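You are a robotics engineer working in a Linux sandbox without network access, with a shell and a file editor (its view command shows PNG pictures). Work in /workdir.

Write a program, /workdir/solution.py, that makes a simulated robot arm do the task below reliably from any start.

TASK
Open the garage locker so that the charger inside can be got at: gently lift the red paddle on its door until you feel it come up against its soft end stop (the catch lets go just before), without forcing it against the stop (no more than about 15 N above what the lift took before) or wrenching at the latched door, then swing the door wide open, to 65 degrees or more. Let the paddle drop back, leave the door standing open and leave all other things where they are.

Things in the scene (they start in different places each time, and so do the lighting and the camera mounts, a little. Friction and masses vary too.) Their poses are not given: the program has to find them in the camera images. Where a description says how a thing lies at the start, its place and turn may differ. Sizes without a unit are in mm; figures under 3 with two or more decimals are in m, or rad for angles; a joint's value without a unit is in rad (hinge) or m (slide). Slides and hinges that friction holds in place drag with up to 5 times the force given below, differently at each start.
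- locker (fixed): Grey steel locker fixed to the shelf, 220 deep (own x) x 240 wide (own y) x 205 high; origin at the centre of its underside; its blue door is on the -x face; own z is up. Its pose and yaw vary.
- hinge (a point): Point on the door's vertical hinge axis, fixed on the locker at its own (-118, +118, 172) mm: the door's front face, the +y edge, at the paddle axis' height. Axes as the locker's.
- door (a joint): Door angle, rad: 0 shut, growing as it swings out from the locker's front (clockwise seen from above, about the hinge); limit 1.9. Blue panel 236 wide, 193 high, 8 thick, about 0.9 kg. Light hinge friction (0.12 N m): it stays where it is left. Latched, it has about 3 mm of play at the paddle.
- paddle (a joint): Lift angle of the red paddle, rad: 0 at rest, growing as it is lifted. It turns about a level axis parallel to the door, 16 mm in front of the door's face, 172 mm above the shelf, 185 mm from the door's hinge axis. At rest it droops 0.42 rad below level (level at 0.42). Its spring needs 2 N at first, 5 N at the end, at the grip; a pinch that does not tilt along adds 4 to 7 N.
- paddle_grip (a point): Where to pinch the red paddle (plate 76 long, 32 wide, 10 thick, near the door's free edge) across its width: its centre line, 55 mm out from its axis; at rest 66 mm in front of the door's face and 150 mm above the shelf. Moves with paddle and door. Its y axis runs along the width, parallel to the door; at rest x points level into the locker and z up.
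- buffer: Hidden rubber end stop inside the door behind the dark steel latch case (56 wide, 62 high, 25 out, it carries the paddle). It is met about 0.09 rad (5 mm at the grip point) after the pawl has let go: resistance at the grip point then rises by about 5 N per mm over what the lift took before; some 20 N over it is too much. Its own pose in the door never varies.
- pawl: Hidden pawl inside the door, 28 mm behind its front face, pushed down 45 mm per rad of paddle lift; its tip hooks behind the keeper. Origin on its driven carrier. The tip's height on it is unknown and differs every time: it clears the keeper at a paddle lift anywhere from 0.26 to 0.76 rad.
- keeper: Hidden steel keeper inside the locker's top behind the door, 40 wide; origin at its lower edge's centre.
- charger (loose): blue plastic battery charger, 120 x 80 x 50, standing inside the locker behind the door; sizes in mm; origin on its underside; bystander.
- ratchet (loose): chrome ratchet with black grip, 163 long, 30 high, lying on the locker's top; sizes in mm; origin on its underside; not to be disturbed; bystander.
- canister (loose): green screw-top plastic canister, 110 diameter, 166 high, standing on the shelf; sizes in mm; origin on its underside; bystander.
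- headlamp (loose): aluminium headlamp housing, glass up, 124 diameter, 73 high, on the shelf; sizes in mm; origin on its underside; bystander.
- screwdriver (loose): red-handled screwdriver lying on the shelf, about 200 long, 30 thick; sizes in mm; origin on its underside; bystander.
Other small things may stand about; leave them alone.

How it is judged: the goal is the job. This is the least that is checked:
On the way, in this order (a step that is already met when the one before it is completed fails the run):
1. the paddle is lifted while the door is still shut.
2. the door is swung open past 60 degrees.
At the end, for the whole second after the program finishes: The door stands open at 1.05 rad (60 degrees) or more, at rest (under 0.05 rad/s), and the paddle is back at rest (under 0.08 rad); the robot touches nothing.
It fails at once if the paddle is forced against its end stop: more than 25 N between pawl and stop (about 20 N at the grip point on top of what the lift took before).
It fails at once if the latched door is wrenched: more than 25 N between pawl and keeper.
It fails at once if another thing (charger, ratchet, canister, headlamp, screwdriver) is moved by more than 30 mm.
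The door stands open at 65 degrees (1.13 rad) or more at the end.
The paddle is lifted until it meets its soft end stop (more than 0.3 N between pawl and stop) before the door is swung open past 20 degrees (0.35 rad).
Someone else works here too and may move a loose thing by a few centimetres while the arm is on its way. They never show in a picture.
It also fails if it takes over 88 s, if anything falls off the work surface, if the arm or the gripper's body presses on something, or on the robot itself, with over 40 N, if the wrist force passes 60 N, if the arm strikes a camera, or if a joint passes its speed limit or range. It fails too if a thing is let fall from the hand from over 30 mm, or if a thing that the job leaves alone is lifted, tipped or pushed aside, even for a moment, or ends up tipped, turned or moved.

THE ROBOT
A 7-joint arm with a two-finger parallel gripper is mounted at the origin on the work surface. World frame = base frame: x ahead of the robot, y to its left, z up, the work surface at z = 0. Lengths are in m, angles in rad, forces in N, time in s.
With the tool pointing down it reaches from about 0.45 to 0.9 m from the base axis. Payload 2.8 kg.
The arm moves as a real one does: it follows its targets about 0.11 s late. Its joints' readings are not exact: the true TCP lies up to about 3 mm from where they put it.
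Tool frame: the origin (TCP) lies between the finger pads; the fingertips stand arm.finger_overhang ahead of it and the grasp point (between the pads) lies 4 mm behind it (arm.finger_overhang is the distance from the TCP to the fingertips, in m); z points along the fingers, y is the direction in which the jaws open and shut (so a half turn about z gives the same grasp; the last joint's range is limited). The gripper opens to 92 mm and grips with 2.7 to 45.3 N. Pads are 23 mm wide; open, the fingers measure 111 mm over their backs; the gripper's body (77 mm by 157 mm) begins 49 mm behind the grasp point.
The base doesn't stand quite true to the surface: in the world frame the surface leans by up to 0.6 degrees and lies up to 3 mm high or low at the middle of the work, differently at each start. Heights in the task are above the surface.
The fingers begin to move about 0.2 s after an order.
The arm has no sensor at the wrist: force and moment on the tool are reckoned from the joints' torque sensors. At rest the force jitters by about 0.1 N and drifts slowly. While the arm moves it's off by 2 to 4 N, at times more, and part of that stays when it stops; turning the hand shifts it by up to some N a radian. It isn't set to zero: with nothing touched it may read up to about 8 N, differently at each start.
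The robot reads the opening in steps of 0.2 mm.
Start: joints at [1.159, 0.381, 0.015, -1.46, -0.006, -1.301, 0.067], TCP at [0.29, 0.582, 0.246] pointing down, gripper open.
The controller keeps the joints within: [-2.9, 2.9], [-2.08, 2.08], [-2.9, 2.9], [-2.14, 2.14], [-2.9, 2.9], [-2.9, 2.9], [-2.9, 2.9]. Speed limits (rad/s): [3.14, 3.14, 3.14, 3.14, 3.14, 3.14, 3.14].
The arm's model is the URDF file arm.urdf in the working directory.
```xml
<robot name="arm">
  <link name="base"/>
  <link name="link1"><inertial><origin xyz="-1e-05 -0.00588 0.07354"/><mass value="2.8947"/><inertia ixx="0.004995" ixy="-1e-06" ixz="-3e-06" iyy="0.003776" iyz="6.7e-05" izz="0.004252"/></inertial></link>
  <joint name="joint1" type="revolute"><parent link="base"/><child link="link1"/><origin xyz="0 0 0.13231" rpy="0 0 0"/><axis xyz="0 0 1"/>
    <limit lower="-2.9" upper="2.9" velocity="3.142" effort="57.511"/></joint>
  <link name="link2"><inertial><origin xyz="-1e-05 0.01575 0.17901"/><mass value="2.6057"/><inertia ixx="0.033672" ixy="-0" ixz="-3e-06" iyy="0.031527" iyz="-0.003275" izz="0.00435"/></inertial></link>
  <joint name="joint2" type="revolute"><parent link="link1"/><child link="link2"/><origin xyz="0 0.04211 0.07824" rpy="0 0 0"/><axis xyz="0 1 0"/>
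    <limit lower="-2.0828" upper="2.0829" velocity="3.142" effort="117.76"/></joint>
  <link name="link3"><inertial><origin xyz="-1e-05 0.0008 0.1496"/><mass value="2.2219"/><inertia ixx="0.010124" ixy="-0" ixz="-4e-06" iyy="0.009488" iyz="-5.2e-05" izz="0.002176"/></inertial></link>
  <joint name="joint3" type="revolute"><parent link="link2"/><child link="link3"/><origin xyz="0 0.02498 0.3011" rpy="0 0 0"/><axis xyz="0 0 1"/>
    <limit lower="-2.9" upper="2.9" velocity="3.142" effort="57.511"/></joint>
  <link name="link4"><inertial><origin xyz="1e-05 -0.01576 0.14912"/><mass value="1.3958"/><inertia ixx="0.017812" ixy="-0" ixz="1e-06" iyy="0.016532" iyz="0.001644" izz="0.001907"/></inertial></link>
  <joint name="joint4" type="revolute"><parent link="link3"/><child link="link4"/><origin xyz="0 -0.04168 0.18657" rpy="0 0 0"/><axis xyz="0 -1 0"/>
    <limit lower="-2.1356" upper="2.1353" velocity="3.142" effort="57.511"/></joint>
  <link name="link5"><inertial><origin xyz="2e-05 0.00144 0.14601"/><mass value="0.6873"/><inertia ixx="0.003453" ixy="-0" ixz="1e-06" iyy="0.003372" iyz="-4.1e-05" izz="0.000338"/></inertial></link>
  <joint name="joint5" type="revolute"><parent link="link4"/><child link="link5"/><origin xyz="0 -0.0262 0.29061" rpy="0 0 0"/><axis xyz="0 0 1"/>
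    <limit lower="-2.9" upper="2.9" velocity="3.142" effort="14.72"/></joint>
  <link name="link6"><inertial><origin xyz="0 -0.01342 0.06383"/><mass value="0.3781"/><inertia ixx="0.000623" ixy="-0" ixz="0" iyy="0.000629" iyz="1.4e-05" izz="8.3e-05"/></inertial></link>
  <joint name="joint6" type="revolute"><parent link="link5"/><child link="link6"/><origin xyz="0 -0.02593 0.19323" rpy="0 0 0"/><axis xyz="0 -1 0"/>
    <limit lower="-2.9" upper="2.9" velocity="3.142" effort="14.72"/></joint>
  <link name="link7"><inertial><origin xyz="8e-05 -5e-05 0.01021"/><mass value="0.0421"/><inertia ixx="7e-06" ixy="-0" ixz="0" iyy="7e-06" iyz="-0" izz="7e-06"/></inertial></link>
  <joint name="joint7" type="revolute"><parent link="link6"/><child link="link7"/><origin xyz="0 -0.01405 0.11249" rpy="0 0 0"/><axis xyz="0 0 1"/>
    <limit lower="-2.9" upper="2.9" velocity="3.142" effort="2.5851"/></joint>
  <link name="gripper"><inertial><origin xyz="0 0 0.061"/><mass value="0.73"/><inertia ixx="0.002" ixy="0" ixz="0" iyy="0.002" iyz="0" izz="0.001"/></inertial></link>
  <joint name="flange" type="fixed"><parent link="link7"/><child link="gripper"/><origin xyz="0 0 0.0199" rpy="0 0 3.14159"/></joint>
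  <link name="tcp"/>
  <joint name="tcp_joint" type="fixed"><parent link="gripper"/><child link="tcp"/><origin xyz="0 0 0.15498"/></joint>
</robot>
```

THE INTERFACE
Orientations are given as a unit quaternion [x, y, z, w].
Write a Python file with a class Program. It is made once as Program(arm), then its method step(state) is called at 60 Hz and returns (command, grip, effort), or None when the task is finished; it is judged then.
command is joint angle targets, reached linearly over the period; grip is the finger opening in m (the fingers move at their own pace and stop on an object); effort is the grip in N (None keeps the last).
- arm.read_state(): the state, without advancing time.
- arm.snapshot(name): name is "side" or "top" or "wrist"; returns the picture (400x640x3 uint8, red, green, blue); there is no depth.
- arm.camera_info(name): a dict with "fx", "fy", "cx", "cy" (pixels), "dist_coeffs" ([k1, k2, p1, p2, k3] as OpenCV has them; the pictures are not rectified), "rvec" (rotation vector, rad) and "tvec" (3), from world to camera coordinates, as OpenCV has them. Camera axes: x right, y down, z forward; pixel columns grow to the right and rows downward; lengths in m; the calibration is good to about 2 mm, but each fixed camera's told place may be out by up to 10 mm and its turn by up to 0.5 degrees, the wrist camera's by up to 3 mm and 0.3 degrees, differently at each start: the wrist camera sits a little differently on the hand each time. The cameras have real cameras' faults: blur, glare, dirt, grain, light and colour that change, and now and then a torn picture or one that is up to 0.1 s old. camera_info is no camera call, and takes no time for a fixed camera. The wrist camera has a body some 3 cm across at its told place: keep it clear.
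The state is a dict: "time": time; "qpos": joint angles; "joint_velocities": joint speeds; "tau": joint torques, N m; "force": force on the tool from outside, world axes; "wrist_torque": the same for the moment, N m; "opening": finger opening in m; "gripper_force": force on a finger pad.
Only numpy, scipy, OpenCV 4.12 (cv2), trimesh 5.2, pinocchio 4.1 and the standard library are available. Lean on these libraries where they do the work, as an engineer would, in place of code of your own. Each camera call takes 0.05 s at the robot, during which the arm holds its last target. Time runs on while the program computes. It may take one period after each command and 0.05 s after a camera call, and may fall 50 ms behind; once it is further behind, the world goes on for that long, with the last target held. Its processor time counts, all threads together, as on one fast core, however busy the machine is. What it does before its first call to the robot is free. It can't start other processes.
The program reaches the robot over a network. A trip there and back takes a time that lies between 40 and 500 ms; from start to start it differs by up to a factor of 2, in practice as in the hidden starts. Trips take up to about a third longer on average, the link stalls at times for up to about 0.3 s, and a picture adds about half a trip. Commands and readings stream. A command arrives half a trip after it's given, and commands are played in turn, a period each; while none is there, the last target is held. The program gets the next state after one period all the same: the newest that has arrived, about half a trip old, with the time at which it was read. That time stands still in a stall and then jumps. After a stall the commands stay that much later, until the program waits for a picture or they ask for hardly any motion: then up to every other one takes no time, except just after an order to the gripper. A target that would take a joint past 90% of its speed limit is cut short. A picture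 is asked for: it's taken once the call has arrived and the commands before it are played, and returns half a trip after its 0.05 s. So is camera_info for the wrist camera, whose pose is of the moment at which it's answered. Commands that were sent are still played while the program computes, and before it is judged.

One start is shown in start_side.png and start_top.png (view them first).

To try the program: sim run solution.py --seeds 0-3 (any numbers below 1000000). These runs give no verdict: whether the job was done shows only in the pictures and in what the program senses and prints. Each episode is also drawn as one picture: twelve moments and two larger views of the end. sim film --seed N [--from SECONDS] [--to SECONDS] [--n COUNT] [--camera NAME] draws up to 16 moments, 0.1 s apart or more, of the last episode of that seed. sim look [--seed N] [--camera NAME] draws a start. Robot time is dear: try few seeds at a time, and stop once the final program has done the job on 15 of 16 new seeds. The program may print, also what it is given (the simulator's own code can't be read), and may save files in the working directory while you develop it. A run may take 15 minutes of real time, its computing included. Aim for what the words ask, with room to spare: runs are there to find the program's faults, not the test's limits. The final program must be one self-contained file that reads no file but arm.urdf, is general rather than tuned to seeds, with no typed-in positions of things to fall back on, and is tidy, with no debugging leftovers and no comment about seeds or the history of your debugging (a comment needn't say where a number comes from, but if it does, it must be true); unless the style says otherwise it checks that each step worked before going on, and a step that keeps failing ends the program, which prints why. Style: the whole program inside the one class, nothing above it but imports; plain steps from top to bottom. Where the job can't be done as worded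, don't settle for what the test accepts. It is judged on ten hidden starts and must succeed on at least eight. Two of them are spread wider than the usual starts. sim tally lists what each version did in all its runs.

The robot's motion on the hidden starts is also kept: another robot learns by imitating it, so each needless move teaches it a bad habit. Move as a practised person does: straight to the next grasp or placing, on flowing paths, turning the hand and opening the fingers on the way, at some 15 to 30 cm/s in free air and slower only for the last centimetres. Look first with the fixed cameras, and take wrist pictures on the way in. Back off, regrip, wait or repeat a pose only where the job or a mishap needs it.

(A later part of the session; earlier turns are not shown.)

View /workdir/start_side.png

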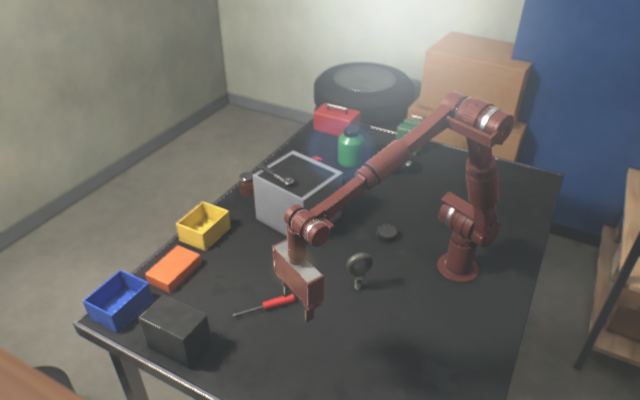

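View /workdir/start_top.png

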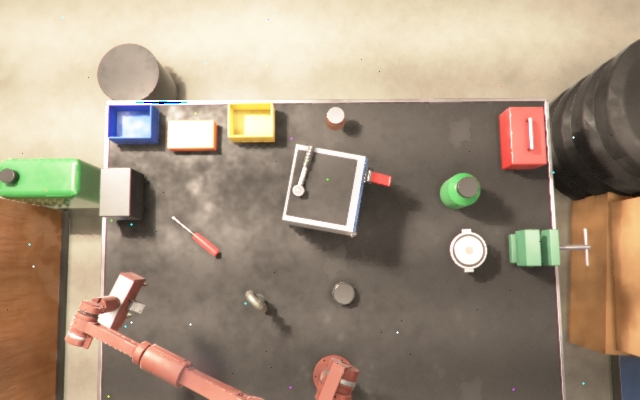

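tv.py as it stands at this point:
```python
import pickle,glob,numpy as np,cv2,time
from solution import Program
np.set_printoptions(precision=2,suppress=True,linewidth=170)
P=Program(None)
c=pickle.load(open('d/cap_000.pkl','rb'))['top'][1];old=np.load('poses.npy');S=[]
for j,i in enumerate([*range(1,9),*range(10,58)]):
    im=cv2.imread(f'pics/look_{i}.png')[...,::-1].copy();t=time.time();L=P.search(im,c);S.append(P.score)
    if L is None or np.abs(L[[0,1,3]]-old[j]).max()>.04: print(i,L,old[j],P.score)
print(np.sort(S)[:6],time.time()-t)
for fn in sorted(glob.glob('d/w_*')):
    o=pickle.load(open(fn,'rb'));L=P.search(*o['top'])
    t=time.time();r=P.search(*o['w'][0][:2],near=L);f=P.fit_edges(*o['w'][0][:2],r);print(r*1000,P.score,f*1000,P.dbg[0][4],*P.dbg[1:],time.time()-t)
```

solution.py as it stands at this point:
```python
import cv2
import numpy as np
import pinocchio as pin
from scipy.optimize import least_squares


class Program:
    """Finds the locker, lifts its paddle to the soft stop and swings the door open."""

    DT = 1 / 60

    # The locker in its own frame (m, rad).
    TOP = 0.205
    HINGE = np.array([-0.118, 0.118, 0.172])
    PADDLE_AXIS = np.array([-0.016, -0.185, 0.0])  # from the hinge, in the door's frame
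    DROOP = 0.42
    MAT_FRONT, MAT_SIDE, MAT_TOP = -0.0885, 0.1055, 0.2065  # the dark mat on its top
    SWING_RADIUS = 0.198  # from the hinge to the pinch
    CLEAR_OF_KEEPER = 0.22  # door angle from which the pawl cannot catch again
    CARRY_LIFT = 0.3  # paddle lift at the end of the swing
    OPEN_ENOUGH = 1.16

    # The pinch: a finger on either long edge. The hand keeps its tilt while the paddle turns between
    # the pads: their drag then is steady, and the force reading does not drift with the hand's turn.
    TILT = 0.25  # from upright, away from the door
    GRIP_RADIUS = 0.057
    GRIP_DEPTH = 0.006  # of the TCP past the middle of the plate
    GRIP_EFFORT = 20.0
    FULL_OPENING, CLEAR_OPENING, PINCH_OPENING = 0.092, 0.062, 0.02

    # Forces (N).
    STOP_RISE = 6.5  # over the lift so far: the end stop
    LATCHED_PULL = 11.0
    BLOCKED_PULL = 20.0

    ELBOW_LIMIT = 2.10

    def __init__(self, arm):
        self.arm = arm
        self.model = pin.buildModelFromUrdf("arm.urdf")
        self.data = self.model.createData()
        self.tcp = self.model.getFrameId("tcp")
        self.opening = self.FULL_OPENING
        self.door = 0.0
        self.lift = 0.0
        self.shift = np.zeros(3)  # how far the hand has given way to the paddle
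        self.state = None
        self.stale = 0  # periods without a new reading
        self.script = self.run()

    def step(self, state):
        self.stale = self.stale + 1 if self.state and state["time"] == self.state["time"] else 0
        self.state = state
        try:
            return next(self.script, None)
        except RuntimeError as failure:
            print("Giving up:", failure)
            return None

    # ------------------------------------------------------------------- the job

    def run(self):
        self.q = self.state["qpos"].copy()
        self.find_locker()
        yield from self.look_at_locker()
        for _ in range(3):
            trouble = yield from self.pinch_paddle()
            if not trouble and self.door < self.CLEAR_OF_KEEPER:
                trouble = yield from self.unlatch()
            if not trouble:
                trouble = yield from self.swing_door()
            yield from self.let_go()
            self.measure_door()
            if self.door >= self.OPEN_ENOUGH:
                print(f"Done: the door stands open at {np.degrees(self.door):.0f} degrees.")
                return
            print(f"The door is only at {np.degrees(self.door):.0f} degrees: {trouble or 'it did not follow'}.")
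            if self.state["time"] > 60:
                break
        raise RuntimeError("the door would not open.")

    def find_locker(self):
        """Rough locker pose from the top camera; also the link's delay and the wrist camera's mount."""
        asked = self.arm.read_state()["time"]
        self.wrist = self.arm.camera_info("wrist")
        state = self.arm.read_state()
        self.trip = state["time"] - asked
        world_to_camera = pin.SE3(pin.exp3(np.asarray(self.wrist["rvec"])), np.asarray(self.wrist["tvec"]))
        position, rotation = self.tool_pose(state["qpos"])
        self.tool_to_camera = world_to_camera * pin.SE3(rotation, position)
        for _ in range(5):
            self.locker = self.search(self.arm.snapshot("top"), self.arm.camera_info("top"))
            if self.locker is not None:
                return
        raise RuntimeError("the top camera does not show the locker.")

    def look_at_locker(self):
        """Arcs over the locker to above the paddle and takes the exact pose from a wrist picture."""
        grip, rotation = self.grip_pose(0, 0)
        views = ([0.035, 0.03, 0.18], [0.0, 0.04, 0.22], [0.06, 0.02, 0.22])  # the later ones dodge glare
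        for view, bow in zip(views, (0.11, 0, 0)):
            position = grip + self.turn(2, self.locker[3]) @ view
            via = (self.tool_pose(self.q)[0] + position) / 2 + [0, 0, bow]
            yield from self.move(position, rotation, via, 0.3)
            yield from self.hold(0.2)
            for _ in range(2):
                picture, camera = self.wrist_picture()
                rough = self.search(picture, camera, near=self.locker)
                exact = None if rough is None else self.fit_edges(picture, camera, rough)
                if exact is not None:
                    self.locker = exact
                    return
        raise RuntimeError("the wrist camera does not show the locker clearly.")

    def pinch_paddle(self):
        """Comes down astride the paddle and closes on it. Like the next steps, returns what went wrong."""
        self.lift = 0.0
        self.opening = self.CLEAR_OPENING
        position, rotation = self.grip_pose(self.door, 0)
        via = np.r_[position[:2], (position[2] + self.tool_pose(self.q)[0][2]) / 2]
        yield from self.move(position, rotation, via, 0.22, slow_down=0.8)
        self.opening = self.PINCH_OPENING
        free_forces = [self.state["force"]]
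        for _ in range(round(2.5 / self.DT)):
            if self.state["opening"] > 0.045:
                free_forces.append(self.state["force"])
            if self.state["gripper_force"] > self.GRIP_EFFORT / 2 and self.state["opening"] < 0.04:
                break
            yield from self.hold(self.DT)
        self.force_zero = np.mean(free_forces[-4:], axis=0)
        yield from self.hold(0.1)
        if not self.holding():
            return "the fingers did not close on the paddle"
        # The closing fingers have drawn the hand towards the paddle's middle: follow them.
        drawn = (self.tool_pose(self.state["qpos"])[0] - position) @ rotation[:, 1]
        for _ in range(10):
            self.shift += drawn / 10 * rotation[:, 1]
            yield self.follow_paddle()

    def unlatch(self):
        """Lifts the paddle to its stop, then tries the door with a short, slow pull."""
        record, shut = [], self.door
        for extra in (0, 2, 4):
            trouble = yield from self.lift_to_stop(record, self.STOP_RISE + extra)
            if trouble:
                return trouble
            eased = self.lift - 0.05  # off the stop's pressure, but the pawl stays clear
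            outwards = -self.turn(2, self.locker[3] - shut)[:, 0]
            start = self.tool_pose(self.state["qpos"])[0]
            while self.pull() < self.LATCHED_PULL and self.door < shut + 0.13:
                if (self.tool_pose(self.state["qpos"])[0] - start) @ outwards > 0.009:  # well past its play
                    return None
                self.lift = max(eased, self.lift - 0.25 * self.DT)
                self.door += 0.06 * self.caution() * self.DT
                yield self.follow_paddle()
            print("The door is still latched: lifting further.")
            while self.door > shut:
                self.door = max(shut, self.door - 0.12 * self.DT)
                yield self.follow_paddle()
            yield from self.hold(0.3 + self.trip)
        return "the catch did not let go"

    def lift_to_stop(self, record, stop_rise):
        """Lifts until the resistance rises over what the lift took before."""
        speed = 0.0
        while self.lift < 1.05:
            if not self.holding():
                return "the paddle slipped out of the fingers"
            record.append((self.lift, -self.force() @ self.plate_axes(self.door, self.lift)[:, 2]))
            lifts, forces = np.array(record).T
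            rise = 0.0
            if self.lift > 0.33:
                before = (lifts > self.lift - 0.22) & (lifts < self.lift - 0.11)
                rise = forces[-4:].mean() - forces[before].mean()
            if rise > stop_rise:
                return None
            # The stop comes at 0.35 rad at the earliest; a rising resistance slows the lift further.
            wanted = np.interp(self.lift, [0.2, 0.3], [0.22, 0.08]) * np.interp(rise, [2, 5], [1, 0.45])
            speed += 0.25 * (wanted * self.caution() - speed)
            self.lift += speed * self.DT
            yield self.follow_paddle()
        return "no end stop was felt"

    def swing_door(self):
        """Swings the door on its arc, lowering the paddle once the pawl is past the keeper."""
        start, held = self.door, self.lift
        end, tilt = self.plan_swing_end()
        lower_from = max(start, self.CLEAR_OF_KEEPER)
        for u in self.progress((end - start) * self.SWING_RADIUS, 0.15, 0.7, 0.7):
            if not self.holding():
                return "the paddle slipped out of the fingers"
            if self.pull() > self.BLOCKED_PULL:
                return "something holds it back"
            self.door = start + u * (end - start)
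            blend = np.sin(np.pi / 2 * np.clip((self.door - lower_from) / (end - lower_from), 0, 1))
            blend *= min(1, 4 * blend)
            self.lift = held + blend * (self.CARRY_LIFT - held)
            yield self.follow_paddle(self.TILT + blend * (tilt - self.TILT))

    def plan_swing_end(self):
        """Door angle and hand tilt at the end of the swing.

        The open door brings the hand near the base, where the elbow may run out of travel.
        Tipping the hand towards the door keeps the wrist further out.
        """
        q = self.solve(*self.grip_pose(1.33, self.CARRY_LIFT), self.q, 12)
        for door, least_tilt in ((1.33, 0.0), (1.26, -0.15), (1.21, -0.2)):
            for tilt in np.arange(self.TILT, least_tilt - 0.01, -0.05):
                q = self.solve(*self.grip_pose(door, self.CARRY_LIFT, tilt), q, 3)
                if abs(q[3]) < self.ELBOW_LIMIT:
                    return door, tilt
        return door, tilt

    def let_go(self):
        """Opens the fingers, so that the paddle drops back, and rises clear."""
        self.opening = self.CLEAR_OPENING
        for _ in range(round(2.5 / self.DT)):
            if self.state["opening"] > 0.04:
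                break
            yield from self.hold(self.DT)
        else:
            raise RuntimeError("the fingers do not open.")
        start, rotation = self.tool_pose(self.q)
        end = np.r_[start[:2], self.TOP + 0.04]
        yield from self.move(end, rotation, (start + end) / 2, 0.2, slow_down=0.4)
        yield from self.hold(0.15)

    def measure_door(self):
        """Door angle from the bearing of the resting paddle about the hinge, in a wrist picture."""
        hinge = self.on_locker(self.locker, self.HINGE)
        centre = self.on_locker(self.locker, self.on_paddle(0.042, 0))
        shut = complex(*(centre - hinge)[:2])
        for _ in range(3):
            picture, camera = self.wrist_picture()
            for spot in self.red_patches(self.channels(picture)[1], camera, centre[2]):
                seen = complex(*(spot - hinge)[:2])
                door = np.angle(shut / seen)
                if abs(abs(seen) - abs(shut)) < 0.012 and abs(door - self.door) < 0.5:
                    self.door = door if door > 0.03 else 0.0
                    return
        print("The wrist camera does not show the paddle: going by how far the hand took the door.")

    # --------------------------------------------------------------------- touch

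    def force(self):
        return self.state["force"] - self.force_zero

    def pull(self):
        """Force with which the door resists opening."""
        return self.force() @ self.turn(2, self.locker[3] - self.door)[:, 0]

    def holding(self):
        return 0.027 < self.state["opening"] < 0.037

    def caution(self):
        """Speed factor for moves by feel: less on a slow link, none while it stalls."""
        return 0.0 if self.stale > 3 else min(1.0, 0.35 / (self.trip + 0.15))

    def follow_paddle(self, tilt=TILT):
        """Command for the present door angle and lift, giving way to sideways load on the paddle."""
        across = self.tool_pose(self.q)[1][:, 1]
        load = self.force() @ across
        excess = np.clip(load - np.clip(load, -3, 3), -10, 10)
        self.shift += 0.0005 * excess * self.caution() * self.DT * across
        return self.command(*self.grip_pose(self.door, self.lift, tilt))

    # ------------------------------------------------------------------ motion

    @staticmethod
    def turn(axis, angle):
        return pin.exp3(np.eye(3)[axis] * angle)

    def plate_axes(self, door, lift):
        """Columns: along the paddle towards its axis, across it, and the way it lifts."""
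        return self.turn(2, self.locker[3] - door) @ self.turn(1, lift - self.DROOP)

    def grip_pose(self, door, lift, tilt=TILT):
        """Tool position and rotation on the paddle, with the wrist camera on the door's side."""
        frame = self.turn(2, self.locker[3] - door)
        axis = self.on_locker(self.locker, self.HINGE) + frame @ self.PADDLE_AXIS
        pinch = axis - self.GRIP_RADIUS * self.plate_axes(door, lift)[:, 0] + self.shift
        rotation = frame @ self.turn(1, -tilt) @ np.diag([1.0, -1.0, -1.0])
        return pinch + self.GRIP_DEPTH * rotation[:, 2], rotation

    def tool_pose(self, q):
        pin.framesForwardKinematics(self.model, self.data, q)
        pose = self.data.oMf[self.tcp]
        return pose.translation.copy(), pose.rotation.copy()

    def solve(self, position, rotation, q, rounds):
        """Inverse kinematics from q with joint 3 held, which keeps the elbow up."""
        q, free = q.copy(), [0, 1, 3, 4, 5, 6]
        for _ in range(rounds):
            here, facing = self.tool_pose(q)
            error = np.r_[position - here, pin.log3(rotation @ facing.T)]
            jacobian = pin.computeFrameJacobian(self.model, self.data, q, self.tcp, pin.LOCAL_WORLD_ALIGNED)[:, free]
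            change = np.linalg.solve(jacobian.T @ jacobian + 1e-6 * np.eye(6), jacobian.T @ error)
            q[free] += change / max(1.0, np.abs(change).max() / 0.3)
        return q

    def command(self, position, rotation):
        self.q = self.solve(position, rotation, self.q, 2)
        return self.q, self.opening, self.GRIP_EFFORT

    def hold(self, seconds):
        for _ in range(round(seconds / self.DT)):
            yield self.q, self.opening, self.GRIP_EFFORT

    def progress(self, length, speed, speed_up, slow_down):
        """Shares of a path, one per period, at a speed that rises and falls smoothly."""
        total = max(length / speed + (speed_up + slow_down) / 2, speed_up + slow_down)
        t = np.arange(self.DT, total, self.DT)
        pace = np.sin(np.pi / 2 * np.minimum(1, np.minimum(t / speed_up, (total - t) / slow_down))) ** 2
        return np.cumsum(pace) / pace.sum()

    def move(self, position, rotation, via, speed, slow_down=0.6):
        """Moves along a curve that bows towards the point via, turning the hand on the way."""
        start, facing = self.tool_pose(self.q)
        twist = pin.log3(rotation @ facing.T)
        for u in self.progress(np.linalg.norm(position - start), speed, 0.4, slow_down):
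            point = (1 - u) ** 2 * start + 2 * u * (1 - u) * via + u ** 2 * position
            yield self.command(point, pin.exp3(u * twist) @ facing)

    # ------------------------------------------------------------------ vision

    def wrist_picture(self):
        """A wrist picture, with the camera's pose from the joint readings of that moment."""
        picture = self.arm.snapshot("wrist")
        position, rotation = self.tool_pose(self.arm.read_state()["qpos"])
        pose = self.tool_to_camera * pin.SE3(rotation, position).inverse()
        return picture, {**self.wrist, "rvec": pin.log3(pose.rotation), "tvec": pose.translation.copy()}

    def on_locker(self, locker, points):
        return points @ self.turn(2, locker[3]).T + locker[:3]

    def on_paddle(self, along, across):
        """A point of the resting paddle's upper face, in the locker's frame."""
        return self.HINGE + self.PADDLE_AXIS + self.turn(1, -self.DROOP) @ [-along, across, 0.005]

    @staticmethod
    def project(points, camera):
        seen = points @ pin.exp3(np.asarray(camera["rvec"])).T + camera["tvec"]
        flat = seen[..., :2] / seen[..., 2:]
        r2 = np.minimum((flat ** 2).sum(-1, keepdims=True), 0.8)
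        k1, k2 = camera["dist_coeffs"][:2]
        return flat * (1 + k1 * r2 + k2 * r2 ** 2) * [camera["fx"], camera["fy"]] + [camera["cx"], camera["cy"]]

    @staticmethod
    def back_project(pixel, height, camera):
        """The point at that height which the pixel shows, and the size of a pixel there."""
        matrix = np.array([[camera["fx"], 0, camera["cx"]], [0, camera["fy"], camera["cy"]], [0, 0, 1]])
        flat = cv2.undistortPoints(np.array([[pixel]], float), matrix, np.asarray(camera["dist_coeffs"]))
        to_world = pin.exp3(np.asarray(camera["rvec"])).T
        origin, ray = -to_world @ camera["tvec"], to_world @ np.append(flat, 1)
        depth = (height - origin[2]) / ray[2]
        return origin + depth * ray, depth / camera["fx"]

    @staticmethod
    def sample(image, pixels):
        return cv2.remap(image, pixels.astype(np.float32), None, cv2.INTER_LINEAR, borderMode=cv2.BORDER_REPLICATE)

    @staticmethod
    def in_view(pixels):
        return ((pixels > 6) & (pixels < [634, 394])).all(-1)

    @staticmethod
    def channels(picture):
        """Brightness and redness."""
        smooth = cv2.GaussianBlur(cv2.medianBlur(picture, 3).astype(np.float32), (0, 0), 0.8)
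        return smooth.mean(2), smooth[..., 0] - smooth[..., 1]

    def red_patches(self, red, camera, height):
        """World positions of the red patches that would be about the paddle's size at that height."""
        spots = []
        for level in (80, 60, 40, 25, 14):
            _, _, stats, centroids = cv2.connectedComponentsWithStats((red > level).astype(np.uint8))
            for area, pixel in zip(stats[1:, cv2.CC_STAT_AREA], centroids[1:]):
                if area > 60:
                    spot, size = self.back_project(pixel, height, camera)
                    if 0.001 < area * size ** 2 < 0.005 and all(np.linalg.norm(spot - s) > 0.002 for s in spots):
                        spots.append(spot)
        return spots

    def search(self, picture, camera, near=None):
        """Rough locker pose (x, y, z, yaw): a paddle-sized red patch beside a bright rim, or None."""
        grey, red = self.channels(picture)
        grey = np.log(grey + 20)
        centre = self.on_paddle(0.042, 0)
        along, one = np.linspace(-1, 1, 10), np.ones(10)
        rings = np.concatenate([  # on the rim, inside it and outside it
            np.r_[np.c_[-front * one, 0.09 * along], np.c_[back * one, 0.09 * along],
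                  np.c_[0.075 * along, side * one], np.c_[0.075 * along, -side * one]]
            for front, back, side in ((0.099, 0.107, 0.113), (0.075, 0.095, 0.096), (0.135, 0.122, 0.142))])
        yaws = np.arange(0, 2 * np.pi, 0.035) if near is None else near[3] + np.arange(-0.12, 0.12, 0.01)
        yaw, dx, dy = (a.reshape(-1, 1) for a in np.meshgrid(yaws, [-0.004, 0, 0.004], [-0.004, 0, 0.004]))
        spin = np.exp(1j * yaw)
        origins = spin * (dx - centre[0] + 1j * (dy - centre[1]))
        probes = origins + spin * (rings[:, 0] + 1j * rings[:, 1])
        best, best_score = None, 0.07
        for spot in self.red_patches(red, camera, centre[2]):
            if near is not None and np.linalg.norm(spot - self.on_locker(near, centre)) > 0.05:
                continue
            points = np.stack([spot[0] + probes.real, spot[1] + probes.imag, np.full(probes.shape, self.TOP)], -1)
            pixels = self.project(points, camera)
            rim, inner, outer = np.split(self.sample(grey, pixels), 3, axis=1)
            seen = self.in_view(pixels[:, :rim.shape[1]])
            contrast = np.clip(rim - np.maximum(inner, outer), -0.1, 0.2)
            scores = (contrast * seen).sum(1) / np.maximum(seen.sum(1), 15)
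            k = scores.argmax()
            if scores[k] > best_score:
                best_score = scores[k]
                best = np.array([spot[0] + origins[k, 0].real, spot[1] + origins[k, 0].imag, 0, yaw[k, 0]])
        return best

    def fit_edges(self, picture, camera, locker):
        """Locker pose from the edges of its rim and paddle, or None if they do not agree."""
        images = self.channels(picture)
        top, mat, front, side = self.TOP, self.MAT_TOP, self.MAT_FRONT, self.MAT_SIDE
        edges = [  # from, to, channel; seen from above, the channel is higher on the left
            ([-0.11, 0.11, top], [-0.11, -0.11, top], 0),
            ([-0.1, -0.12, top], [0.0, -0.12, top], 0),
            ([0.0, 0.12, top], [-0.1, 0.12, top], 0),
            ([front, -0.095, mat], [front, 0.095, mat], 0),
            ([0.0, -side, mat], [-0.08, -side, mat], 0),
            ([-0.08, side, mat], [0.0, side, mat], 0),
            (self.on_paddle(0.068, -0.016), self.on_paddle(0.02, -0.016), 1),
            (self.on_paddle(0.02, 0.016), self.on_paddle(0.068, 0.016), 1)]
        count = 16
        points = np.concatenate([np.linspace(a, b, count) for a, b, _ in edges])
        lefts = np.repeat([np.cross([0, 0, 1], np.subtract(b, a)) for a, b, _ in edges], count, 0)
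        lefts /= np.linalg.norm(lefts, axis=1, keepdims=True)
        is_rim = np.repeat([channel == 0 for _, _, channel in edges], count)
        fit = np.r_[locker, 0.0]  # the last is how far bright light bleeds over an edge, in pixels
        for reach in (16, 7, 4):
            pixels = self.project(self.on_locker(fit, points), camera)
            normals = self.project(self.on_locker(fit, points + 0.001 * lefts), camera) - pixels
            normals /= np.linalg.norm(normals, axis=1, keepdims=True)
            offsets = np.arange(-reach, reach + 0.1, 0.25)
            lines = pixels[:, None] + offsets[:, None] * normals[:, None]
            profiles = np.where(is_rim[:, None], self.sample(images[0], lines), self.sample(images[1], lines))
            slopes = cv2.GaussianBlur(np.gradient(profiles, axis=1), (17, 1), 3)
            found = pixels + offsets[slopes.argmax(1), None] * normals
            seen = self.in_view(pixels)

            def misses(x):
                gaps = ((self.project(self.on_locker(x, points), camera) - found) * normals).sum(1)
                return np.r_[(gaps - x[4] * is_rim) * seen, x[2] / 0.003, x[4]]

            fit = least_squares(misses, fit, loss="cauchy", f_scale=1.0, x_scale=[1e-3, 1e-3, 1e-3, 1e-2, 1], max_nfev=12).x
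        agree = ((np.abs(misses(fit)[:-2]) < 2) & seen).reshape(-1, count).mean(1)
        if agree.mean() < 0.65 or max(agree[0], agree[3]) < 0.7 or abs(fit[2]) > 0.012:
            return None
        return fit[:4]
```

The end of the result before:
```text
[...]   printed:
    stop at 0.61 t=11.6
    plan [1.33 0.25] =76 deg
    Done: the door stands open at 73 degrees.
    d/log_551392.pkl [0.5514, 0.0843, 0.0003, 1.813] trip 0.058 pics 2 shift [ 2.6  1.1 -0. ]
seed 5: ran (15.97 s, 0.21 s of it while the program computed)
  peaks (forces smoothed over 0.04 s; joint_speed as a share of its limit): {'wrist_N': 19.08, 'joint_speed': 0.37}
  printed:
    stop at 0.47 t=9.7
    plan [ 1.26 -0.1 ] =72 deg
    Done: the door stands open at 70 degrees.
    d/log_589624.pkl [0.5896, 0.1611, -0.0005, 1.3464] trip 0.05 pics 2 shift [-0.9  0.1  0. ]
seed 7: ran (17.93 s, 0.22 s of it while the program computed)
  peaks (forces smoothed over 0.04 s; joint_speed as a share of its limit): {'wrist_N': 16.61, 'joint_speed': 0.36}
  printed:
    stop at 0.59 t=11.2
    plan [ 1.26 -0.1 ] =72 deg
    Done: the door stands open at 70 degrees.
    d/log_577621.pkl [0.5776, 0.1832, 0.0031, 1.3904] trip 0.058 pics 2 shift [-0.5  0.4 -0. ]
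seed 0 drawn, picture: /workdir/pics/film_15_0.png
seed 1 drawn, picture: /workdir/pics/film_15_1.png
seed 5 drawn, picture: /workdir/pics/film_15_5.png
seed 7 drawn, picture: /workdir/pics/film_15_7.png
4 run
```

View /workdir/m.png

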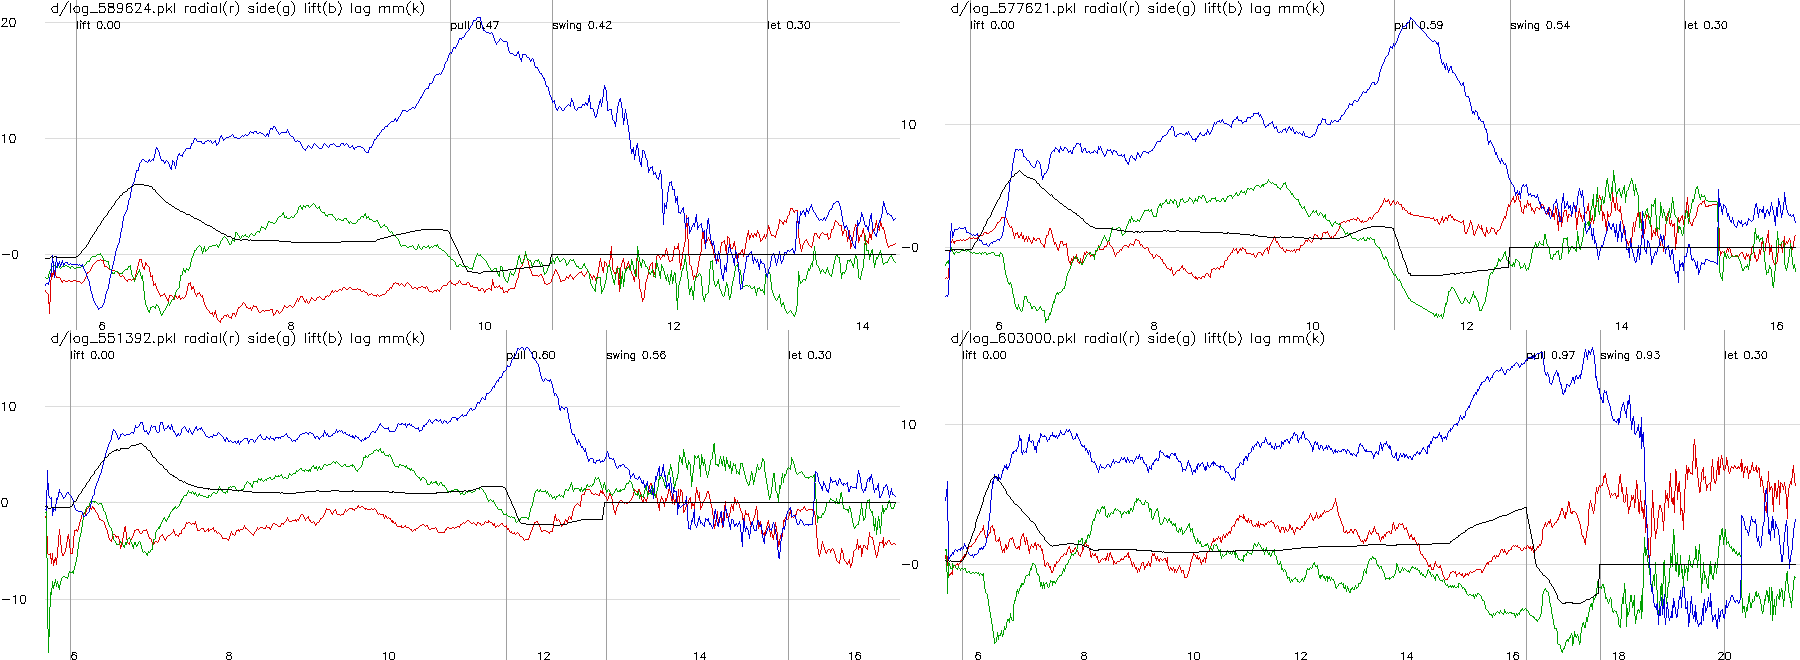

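```bash
cd /workdir; sim film --seed 0 --from 5 --to 23 --n 12 --camera wrist; ls -t pics | head -2
```

View /workdir/pics/film_15_5.png

```text
picture: /workdir/pics/part_0_0.png
part_0_0.png
film_15_7.png
```

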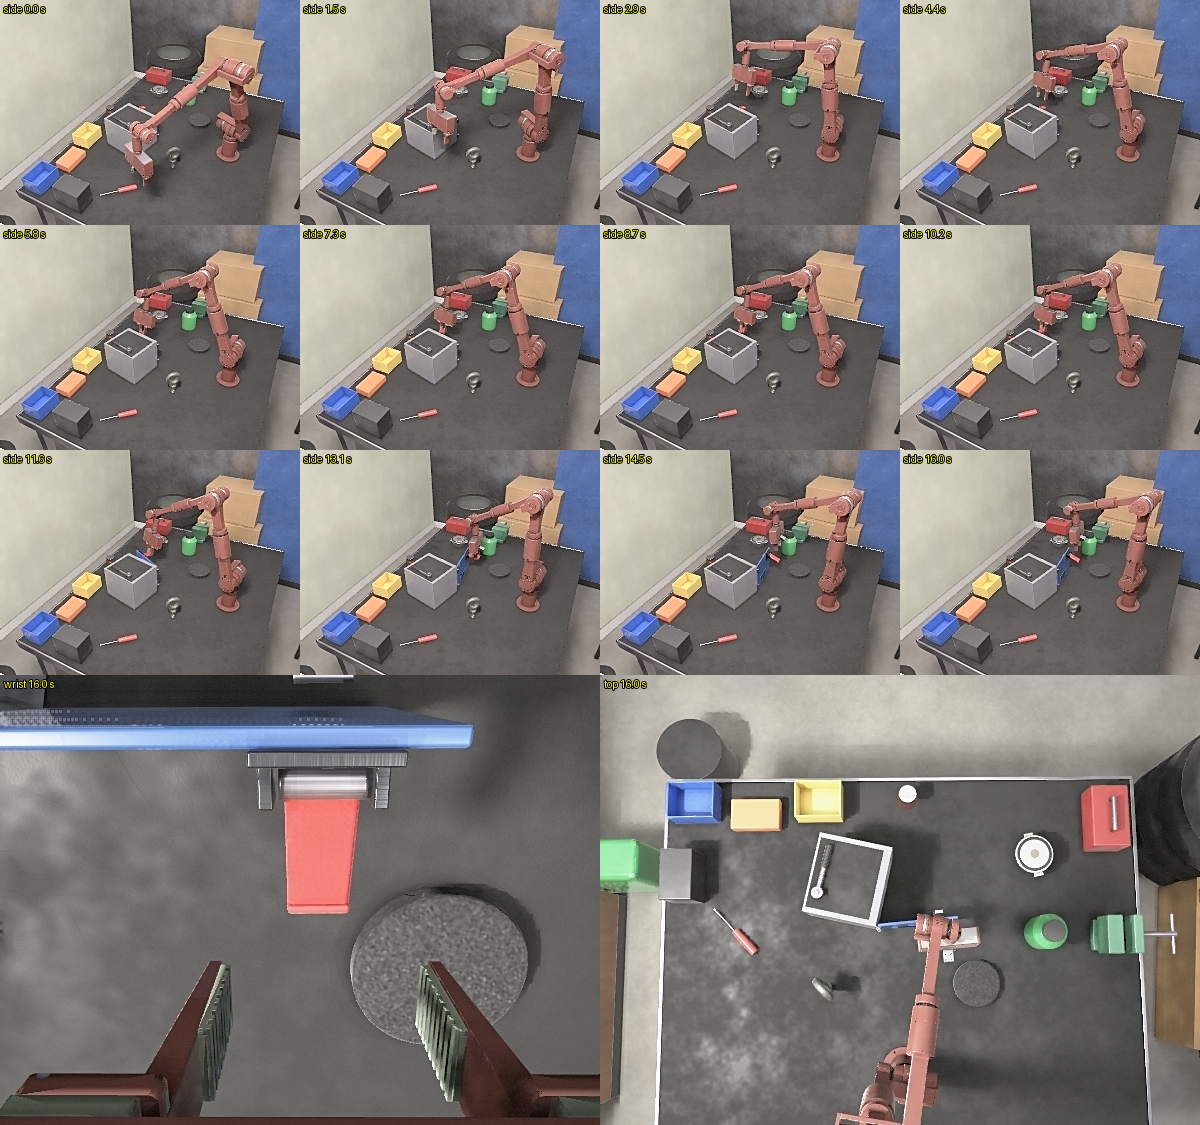

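View /workdir/pics/part_0_0.png

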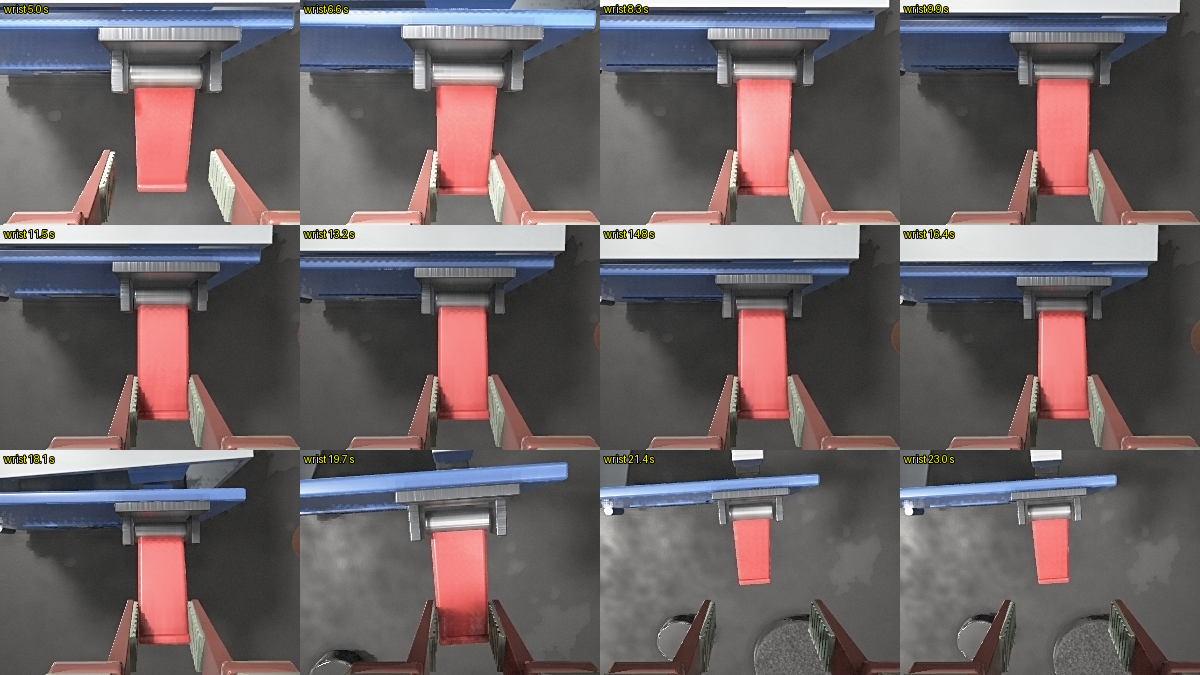

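```bash
cd /workdir; cat > pd.py <<'E'
exec(open('pl.py').read().split('cols=[]')[0])
ims=[]
for fn in sorted(glob.glob('d/log_*'),key=os.path.getmtime)[-int(sys.argv[1]):]:
    o=pickle.load(open(fn,'rb'));P.locker=L=o['L'];im,c=o['pics'][-1];lg=o['log'];best=[]
    f=cv2.GaussianBlur(im.astype('f4'),(0,0),1.5);b=f[...,2]-f[...,0];h=P.on_locker(L,P.HINGE)
    # door's top face: a line 4 mm behind the front face through the hinge
    for a in np.radians(np.arange(55,90,.25)):
        R=P.turn(2,L[3]-a);S=[]
        for x in(.004,.016):
            pts=h+np.c_[np.full(40,x),-np.linspace(.06,.23,40),np.full(40,.027)]@R.T;uv=P.project(pts,c);S.append(P.sample(b,uv[None])[0][P.in_view(uv)].mean())
        best.append((S[0]-S[1],np.degrees(a)))
    Q=np.array([l['qpos'] for l in lg]);sw=[l for l in lg if l['phase']=='swing'][-1]
    print(fn,'edge %.1f'%np.nanargmax(np.array(best)[:,0]).__mul__(.25).__add__(55),'plan %.1f'%np.degrees(sw['ph']),'q4 %.3f'%Q[:,3].min(),'q7 %.2f'%Q[:,6].min(),len(o['pics']))
    ims+=[cv2.resize(p[0][...,::-1],(400,250)) for p in o['pics']]
while len(ims)%5: ims.append(ims[0]*0)
cv2.imwrite('m2.png',np.vstack([np.hstack(ims[i:i+5]) for i in range(0,len(ims),5)]))
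E
python3 pd.py 4 2>&1 | grep -v -i warn
```

View /workdir/m2.png

```text
  pts=h+np.c_[np.full(40,x),-np.linspace(.06,.23,40),np.full(40,.027)]@R.T;uv=P.project(pts,c);S.append(P.sample(b,uv[None])[0][P.in_view(uv)].mean())
  ret = ret.dtype.type(ret / rcount)
d/log_589624.pkl edge 86.0 plan 72.2 q4 -2.086 q7 -1.59 2
d/log_577621.pkl edge 85.2 plan 72.2 q4 -2.087 q7 -1.59 2
d/log_551392.pkl edge 73.2 plan 76.2 q4 -1.889 q7 -2.05 2
d/log_603000.pkl edge 86.5 plan 76.2 q4 -2.080 q7 -1.69 3
```

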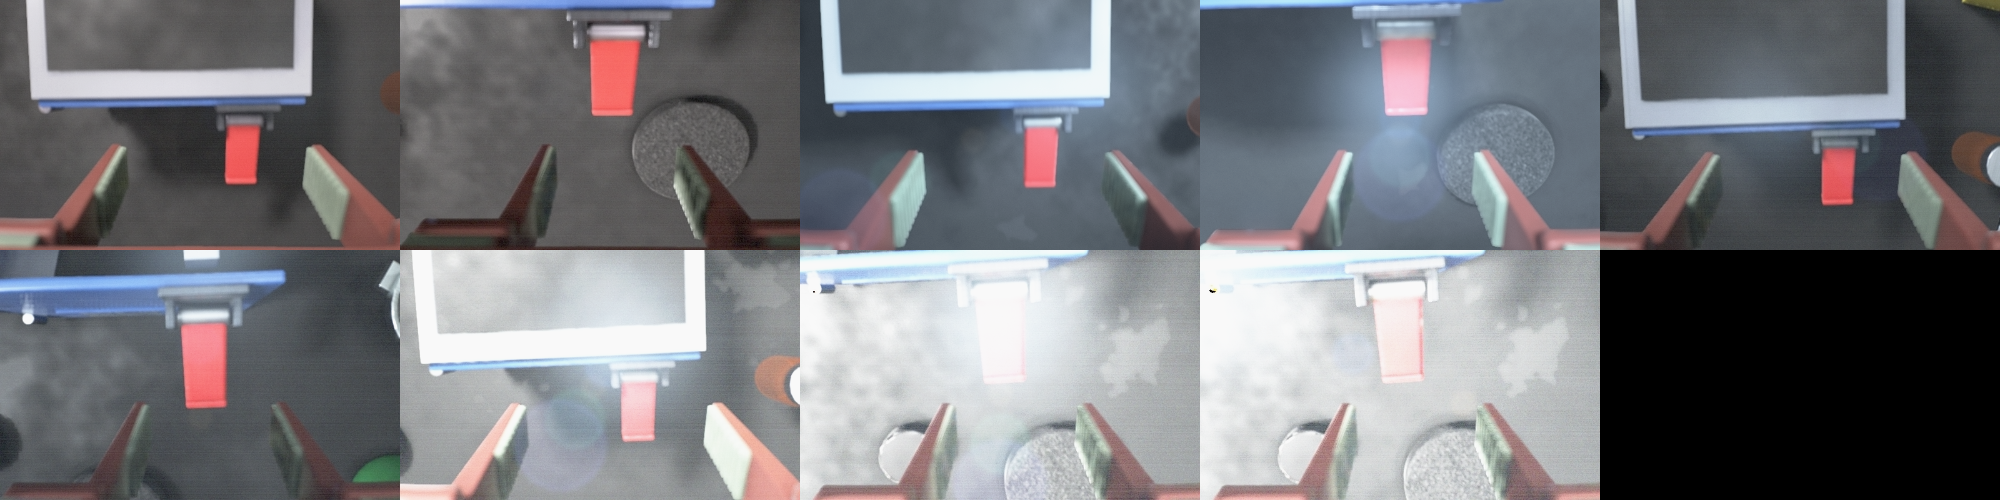

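```bash
cd /workdir; cp solution.py old/v2.py; for s in $(seq 200 339); do sim look --seed $s --camera top >/dev/null; done; ls pics/look* | wc -l
python3 - <<'E'
s=open('solution.py').read()
def rep(a,b):
    global s
    assert s.count(a)==1,a
    s=s.replace(a,b)
def between(a,b,new):
    global s
    i=s.index(a);j=s.index(b,i);s=s[:i]+new+s[j:]
between("    @staticmethod\n    def back_project","    @staticmethod\n    def sample","")
between("    def red_patches","    def fit_edges",'''    def search(self, picture, camera, centre, span, cell, yaws):
        """Rough locker pose (x, y, z, yaw) within span of centre, or None.

        Matches the bright rim and paddle in a plan view of the red channel, where both stand out
        even when glare has washed out their colour.
        """
        half = round(0.25 / cell)
        steps = np.arange(-half - round(span / cell), half + round(span / cell) + 1) * cell
        x, y = np.meshgrid(centre[0] + steps, centre[1] + steps, indexing="ij")
        pixels = self.project(np.dstack([x, y, np.full(x.shape, self.TOP)]), camera)
        plan = np.log(self.sample(cv2.medianBlur(picture[..., 0].copy(), 3).astype(np.float32), pixels) + 20)
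        narrow = cv2.morphologyEx(plan, cv2.MORPH_TOPHAT, np.ones((round(0.022 / cell) * 2 + 1,) * 2))
        bright = np.clip((narrow - np.median(narrow)) / 0.25, 0, 1) * self.in_view(pixels)

        x, y = np.mgrid[-half:half + 1, -half:half + 1] * cell
        box = (abs(x) <= 0.11) & (abs(y) <= 0.12)
        mat = (x > self.MAT_FRONT) & (x < 0.103) & (abs(y) < self.MAT_SIDE)
        paddle = (abs(x + 0.172) < 0.03) & (abs(y + 0.067) < 0.016)
        shape = (box & ~mat | paddle).astype(np.float32)
        around = cv2.dilate(shape, np.ones((round(0.015 / cell) * 2 + 1,) * 2)) - shape
        template = (shape / shape.sum() - around / around.sum()) * (1 + (x < -0.14))

        best, best_score = None, 0.2
        for yaw in yaws:
            turned = cv2.warpAffine(template, cv2.getRotationMatrix2D((half, half), np.degrees(yaw), 1), template.shape)
            scores = cv2.matchTemplate(bright.astype(np.float32), turned.astype(np.float32), cv2.TM_CCORR)
            _, score, _, (column, row) = cv2.minMaxLoc(scores)
            if score > best_score:
                best_score = score
                best = np.array([centre[0] + steps[row + half], centre[1] + steps[column + half], 0, yaw])
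        self.score=best_score
        return best

''')
rep('''            self.locker = self.search(self.arm.snapshot("top"), self.arm.camera_info("top"))
''','''            picture, camera = self.arm.snapshot("top"), self.arm.camera_info("top")
            self.locker = self.search(picture, camera, *self.REACH, 0.006, np.radians(np.arange(-180, 180, 4)))
''')
rep("    ELBOW_LIMIT = 2.10\n","    ELBOW_LIMIT = 2.10\n    REACH = (0.5, 0.0), 0.45  # middle and half width of the square ahead of the arm that is searched\n")
rep("self.search(picture, camera, near=self.locker)","self.search(picture, camera, self.locker, 0.045, 0.003, self.locker[3] + np.linspace(-0.1, 0.1, 11))")
between("    def measure_door","    # ---",'''    def measure_door(self):
        """The door angle at which a wrist picture shows the red paddle, at rest."""
        along, across = np.linspace(0.016, 0.07, 10), np.linspace(-0.01, 0.01, 5)
        plate = [self.on_paddle(a, b) for a in along for b in across]
        beside = [self.on_paddle(a, b) for a in along for b in (-0.024, 0.024)]
        ends = [self.on_paddle(a, b) for a in (0.0, 0.085) for b in across]
        points = np.array(plate + beside + ends) - self.HINGE
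        doors = self.door + np.arange(-0.5, 0.3, 0.005)
        points = np.array([self.on_locker(self.locker, self.HINGE + points @ self.turn(2, d)) for d in doors])
        for _ in range(2):
            picture, camera = self.wrist_picture()
            red = self.sample(self.channels(picture)[1], self.project(points, camera))
            inside, outside = red[:, :len(plate)], red[:, len(plate):]
            contrast = inside.mean(1) - outside.mean(1)
            best = contrast > 0.95 * contrast.max()
            if contrast.max() > 10 and np.percentile(inside[contrast.argmax()], 25) > np.median(outside[contrast.argmax()]) + 5:
                self.door = doors[best].mean() if doors[best].mean() > 0.03 else 0.0
                return
        print("The wrist camera does not show the paddle: going by how far the hand took the door.")

''')
rep("GRIP_EFFORT = 20.0","GRIP_EFFORT = 24.0")
rep('''before = (lifts > self.lift - 0.22) & (lifts < self.lift - 0.11)
                rise = forces[-4:].mean() - forces[before].mean()''','''before = (lifts > max(0.15, self.lift - 0.4)) & (lifts < self.lift - 0.09)
                rise = forces[-4:].mean() - np.median(forces[before])''')
rep("(1.26, -0.15), (1.21, -0.2)","(1.28, -0.15), (1.23, -0.2)")
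open('solution.py','w').write(s)
E
cat > tv.py <<'E'
import pickle,glob,numpy as np,cv2,time,sys,os
sys.path.insert(0,'old')
from solution import Program
import v2
cv2.setNumThreads(1)
np.set_printoptions(precision=3,suppress=True,linewidth=170)
P=Program(None);O=v2.Program(None)
c=pickle.load(open('d/cap_000.pkl','rb'))['top'][1];S=[];D=[];A=[]
for fn in sorted(glob.glob('pics/look*')):
    if fn.endswith('_9.png'): continue
    im=cv2.imread(fn)[...,::-1].copy();t=time.time();L=P.search(im,c,*P.REACH,.006,np.radians(np.arange(-180,180,4)));t=time.time()-t;S.append(P.score);o=O.search(im,c)
    if L is None or o is None or np.abs((L-o)*[1,1,1,.2]).max()>.015: print(fn,L,o,P.score)
    else: D.append(L-o);A.append(L)
print(np.sort(S)[:10],t,np.mean(D,0),np.std(D,0));np.save('poses4.npy',A)
for fn in sorted(glob.glob('d/log_*')):
    o=pickle.load(open(fn,'rb'));L=o['L']+[.02,-.02,0,.05];im,c=o['pics'][0]
    t=time.time();r=P.search(im,c,L,.045,.003,L[3]+np.linspace(-.1,.1,11));f=P.fit_edges(im,c,r);print((r-o['L'])*1000,P.score,(f-o['L'])*1000,time.time()-t)
    P.locker=o['L'];P.door=1.3;P.wrist_picture=lambda:o['pics'][-1];P.measure_door();print(np.degrees(P.door))
E
OMP_NUM_THREADS=1 python3 tv.py
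```

```text
197
pics/look_97.png [0.596 0.096 0.    1.396] None 0.4451768696308136
[0.445 0.487 0.501 0.514 0.515 0.518 0.531 0.535 0.541 0.542] 0.04044651985168457 [-0.002 -0.001  0.    -0.002] [0.003 0.003 0.    0.027]
[ -1.      1.     -0.254 -10.   ] 0.5285584330558777 [ 0.002 -0.028  0.009  0.019] 0.05712127685546875
74.48451336700705
[ -1.     1.    -3.07 -10.  ] 0.5194697976112366 [-0.02  -0.014  0.007  0.01 ] 0.04436802864074707
70.617048249874
[ -1.      1.      0.491 -30.   ] 0.477539986371994 [-0.015 -0.007 -0.004  0.093] 0.04308271408081055
71.47648494257022
[ -1.      4.     -3.989 -10.   ] 0.4677142798900604 [ 0.262  4.22  -0.083  1.801] 0.046067237854003906
76.48986564996494
```

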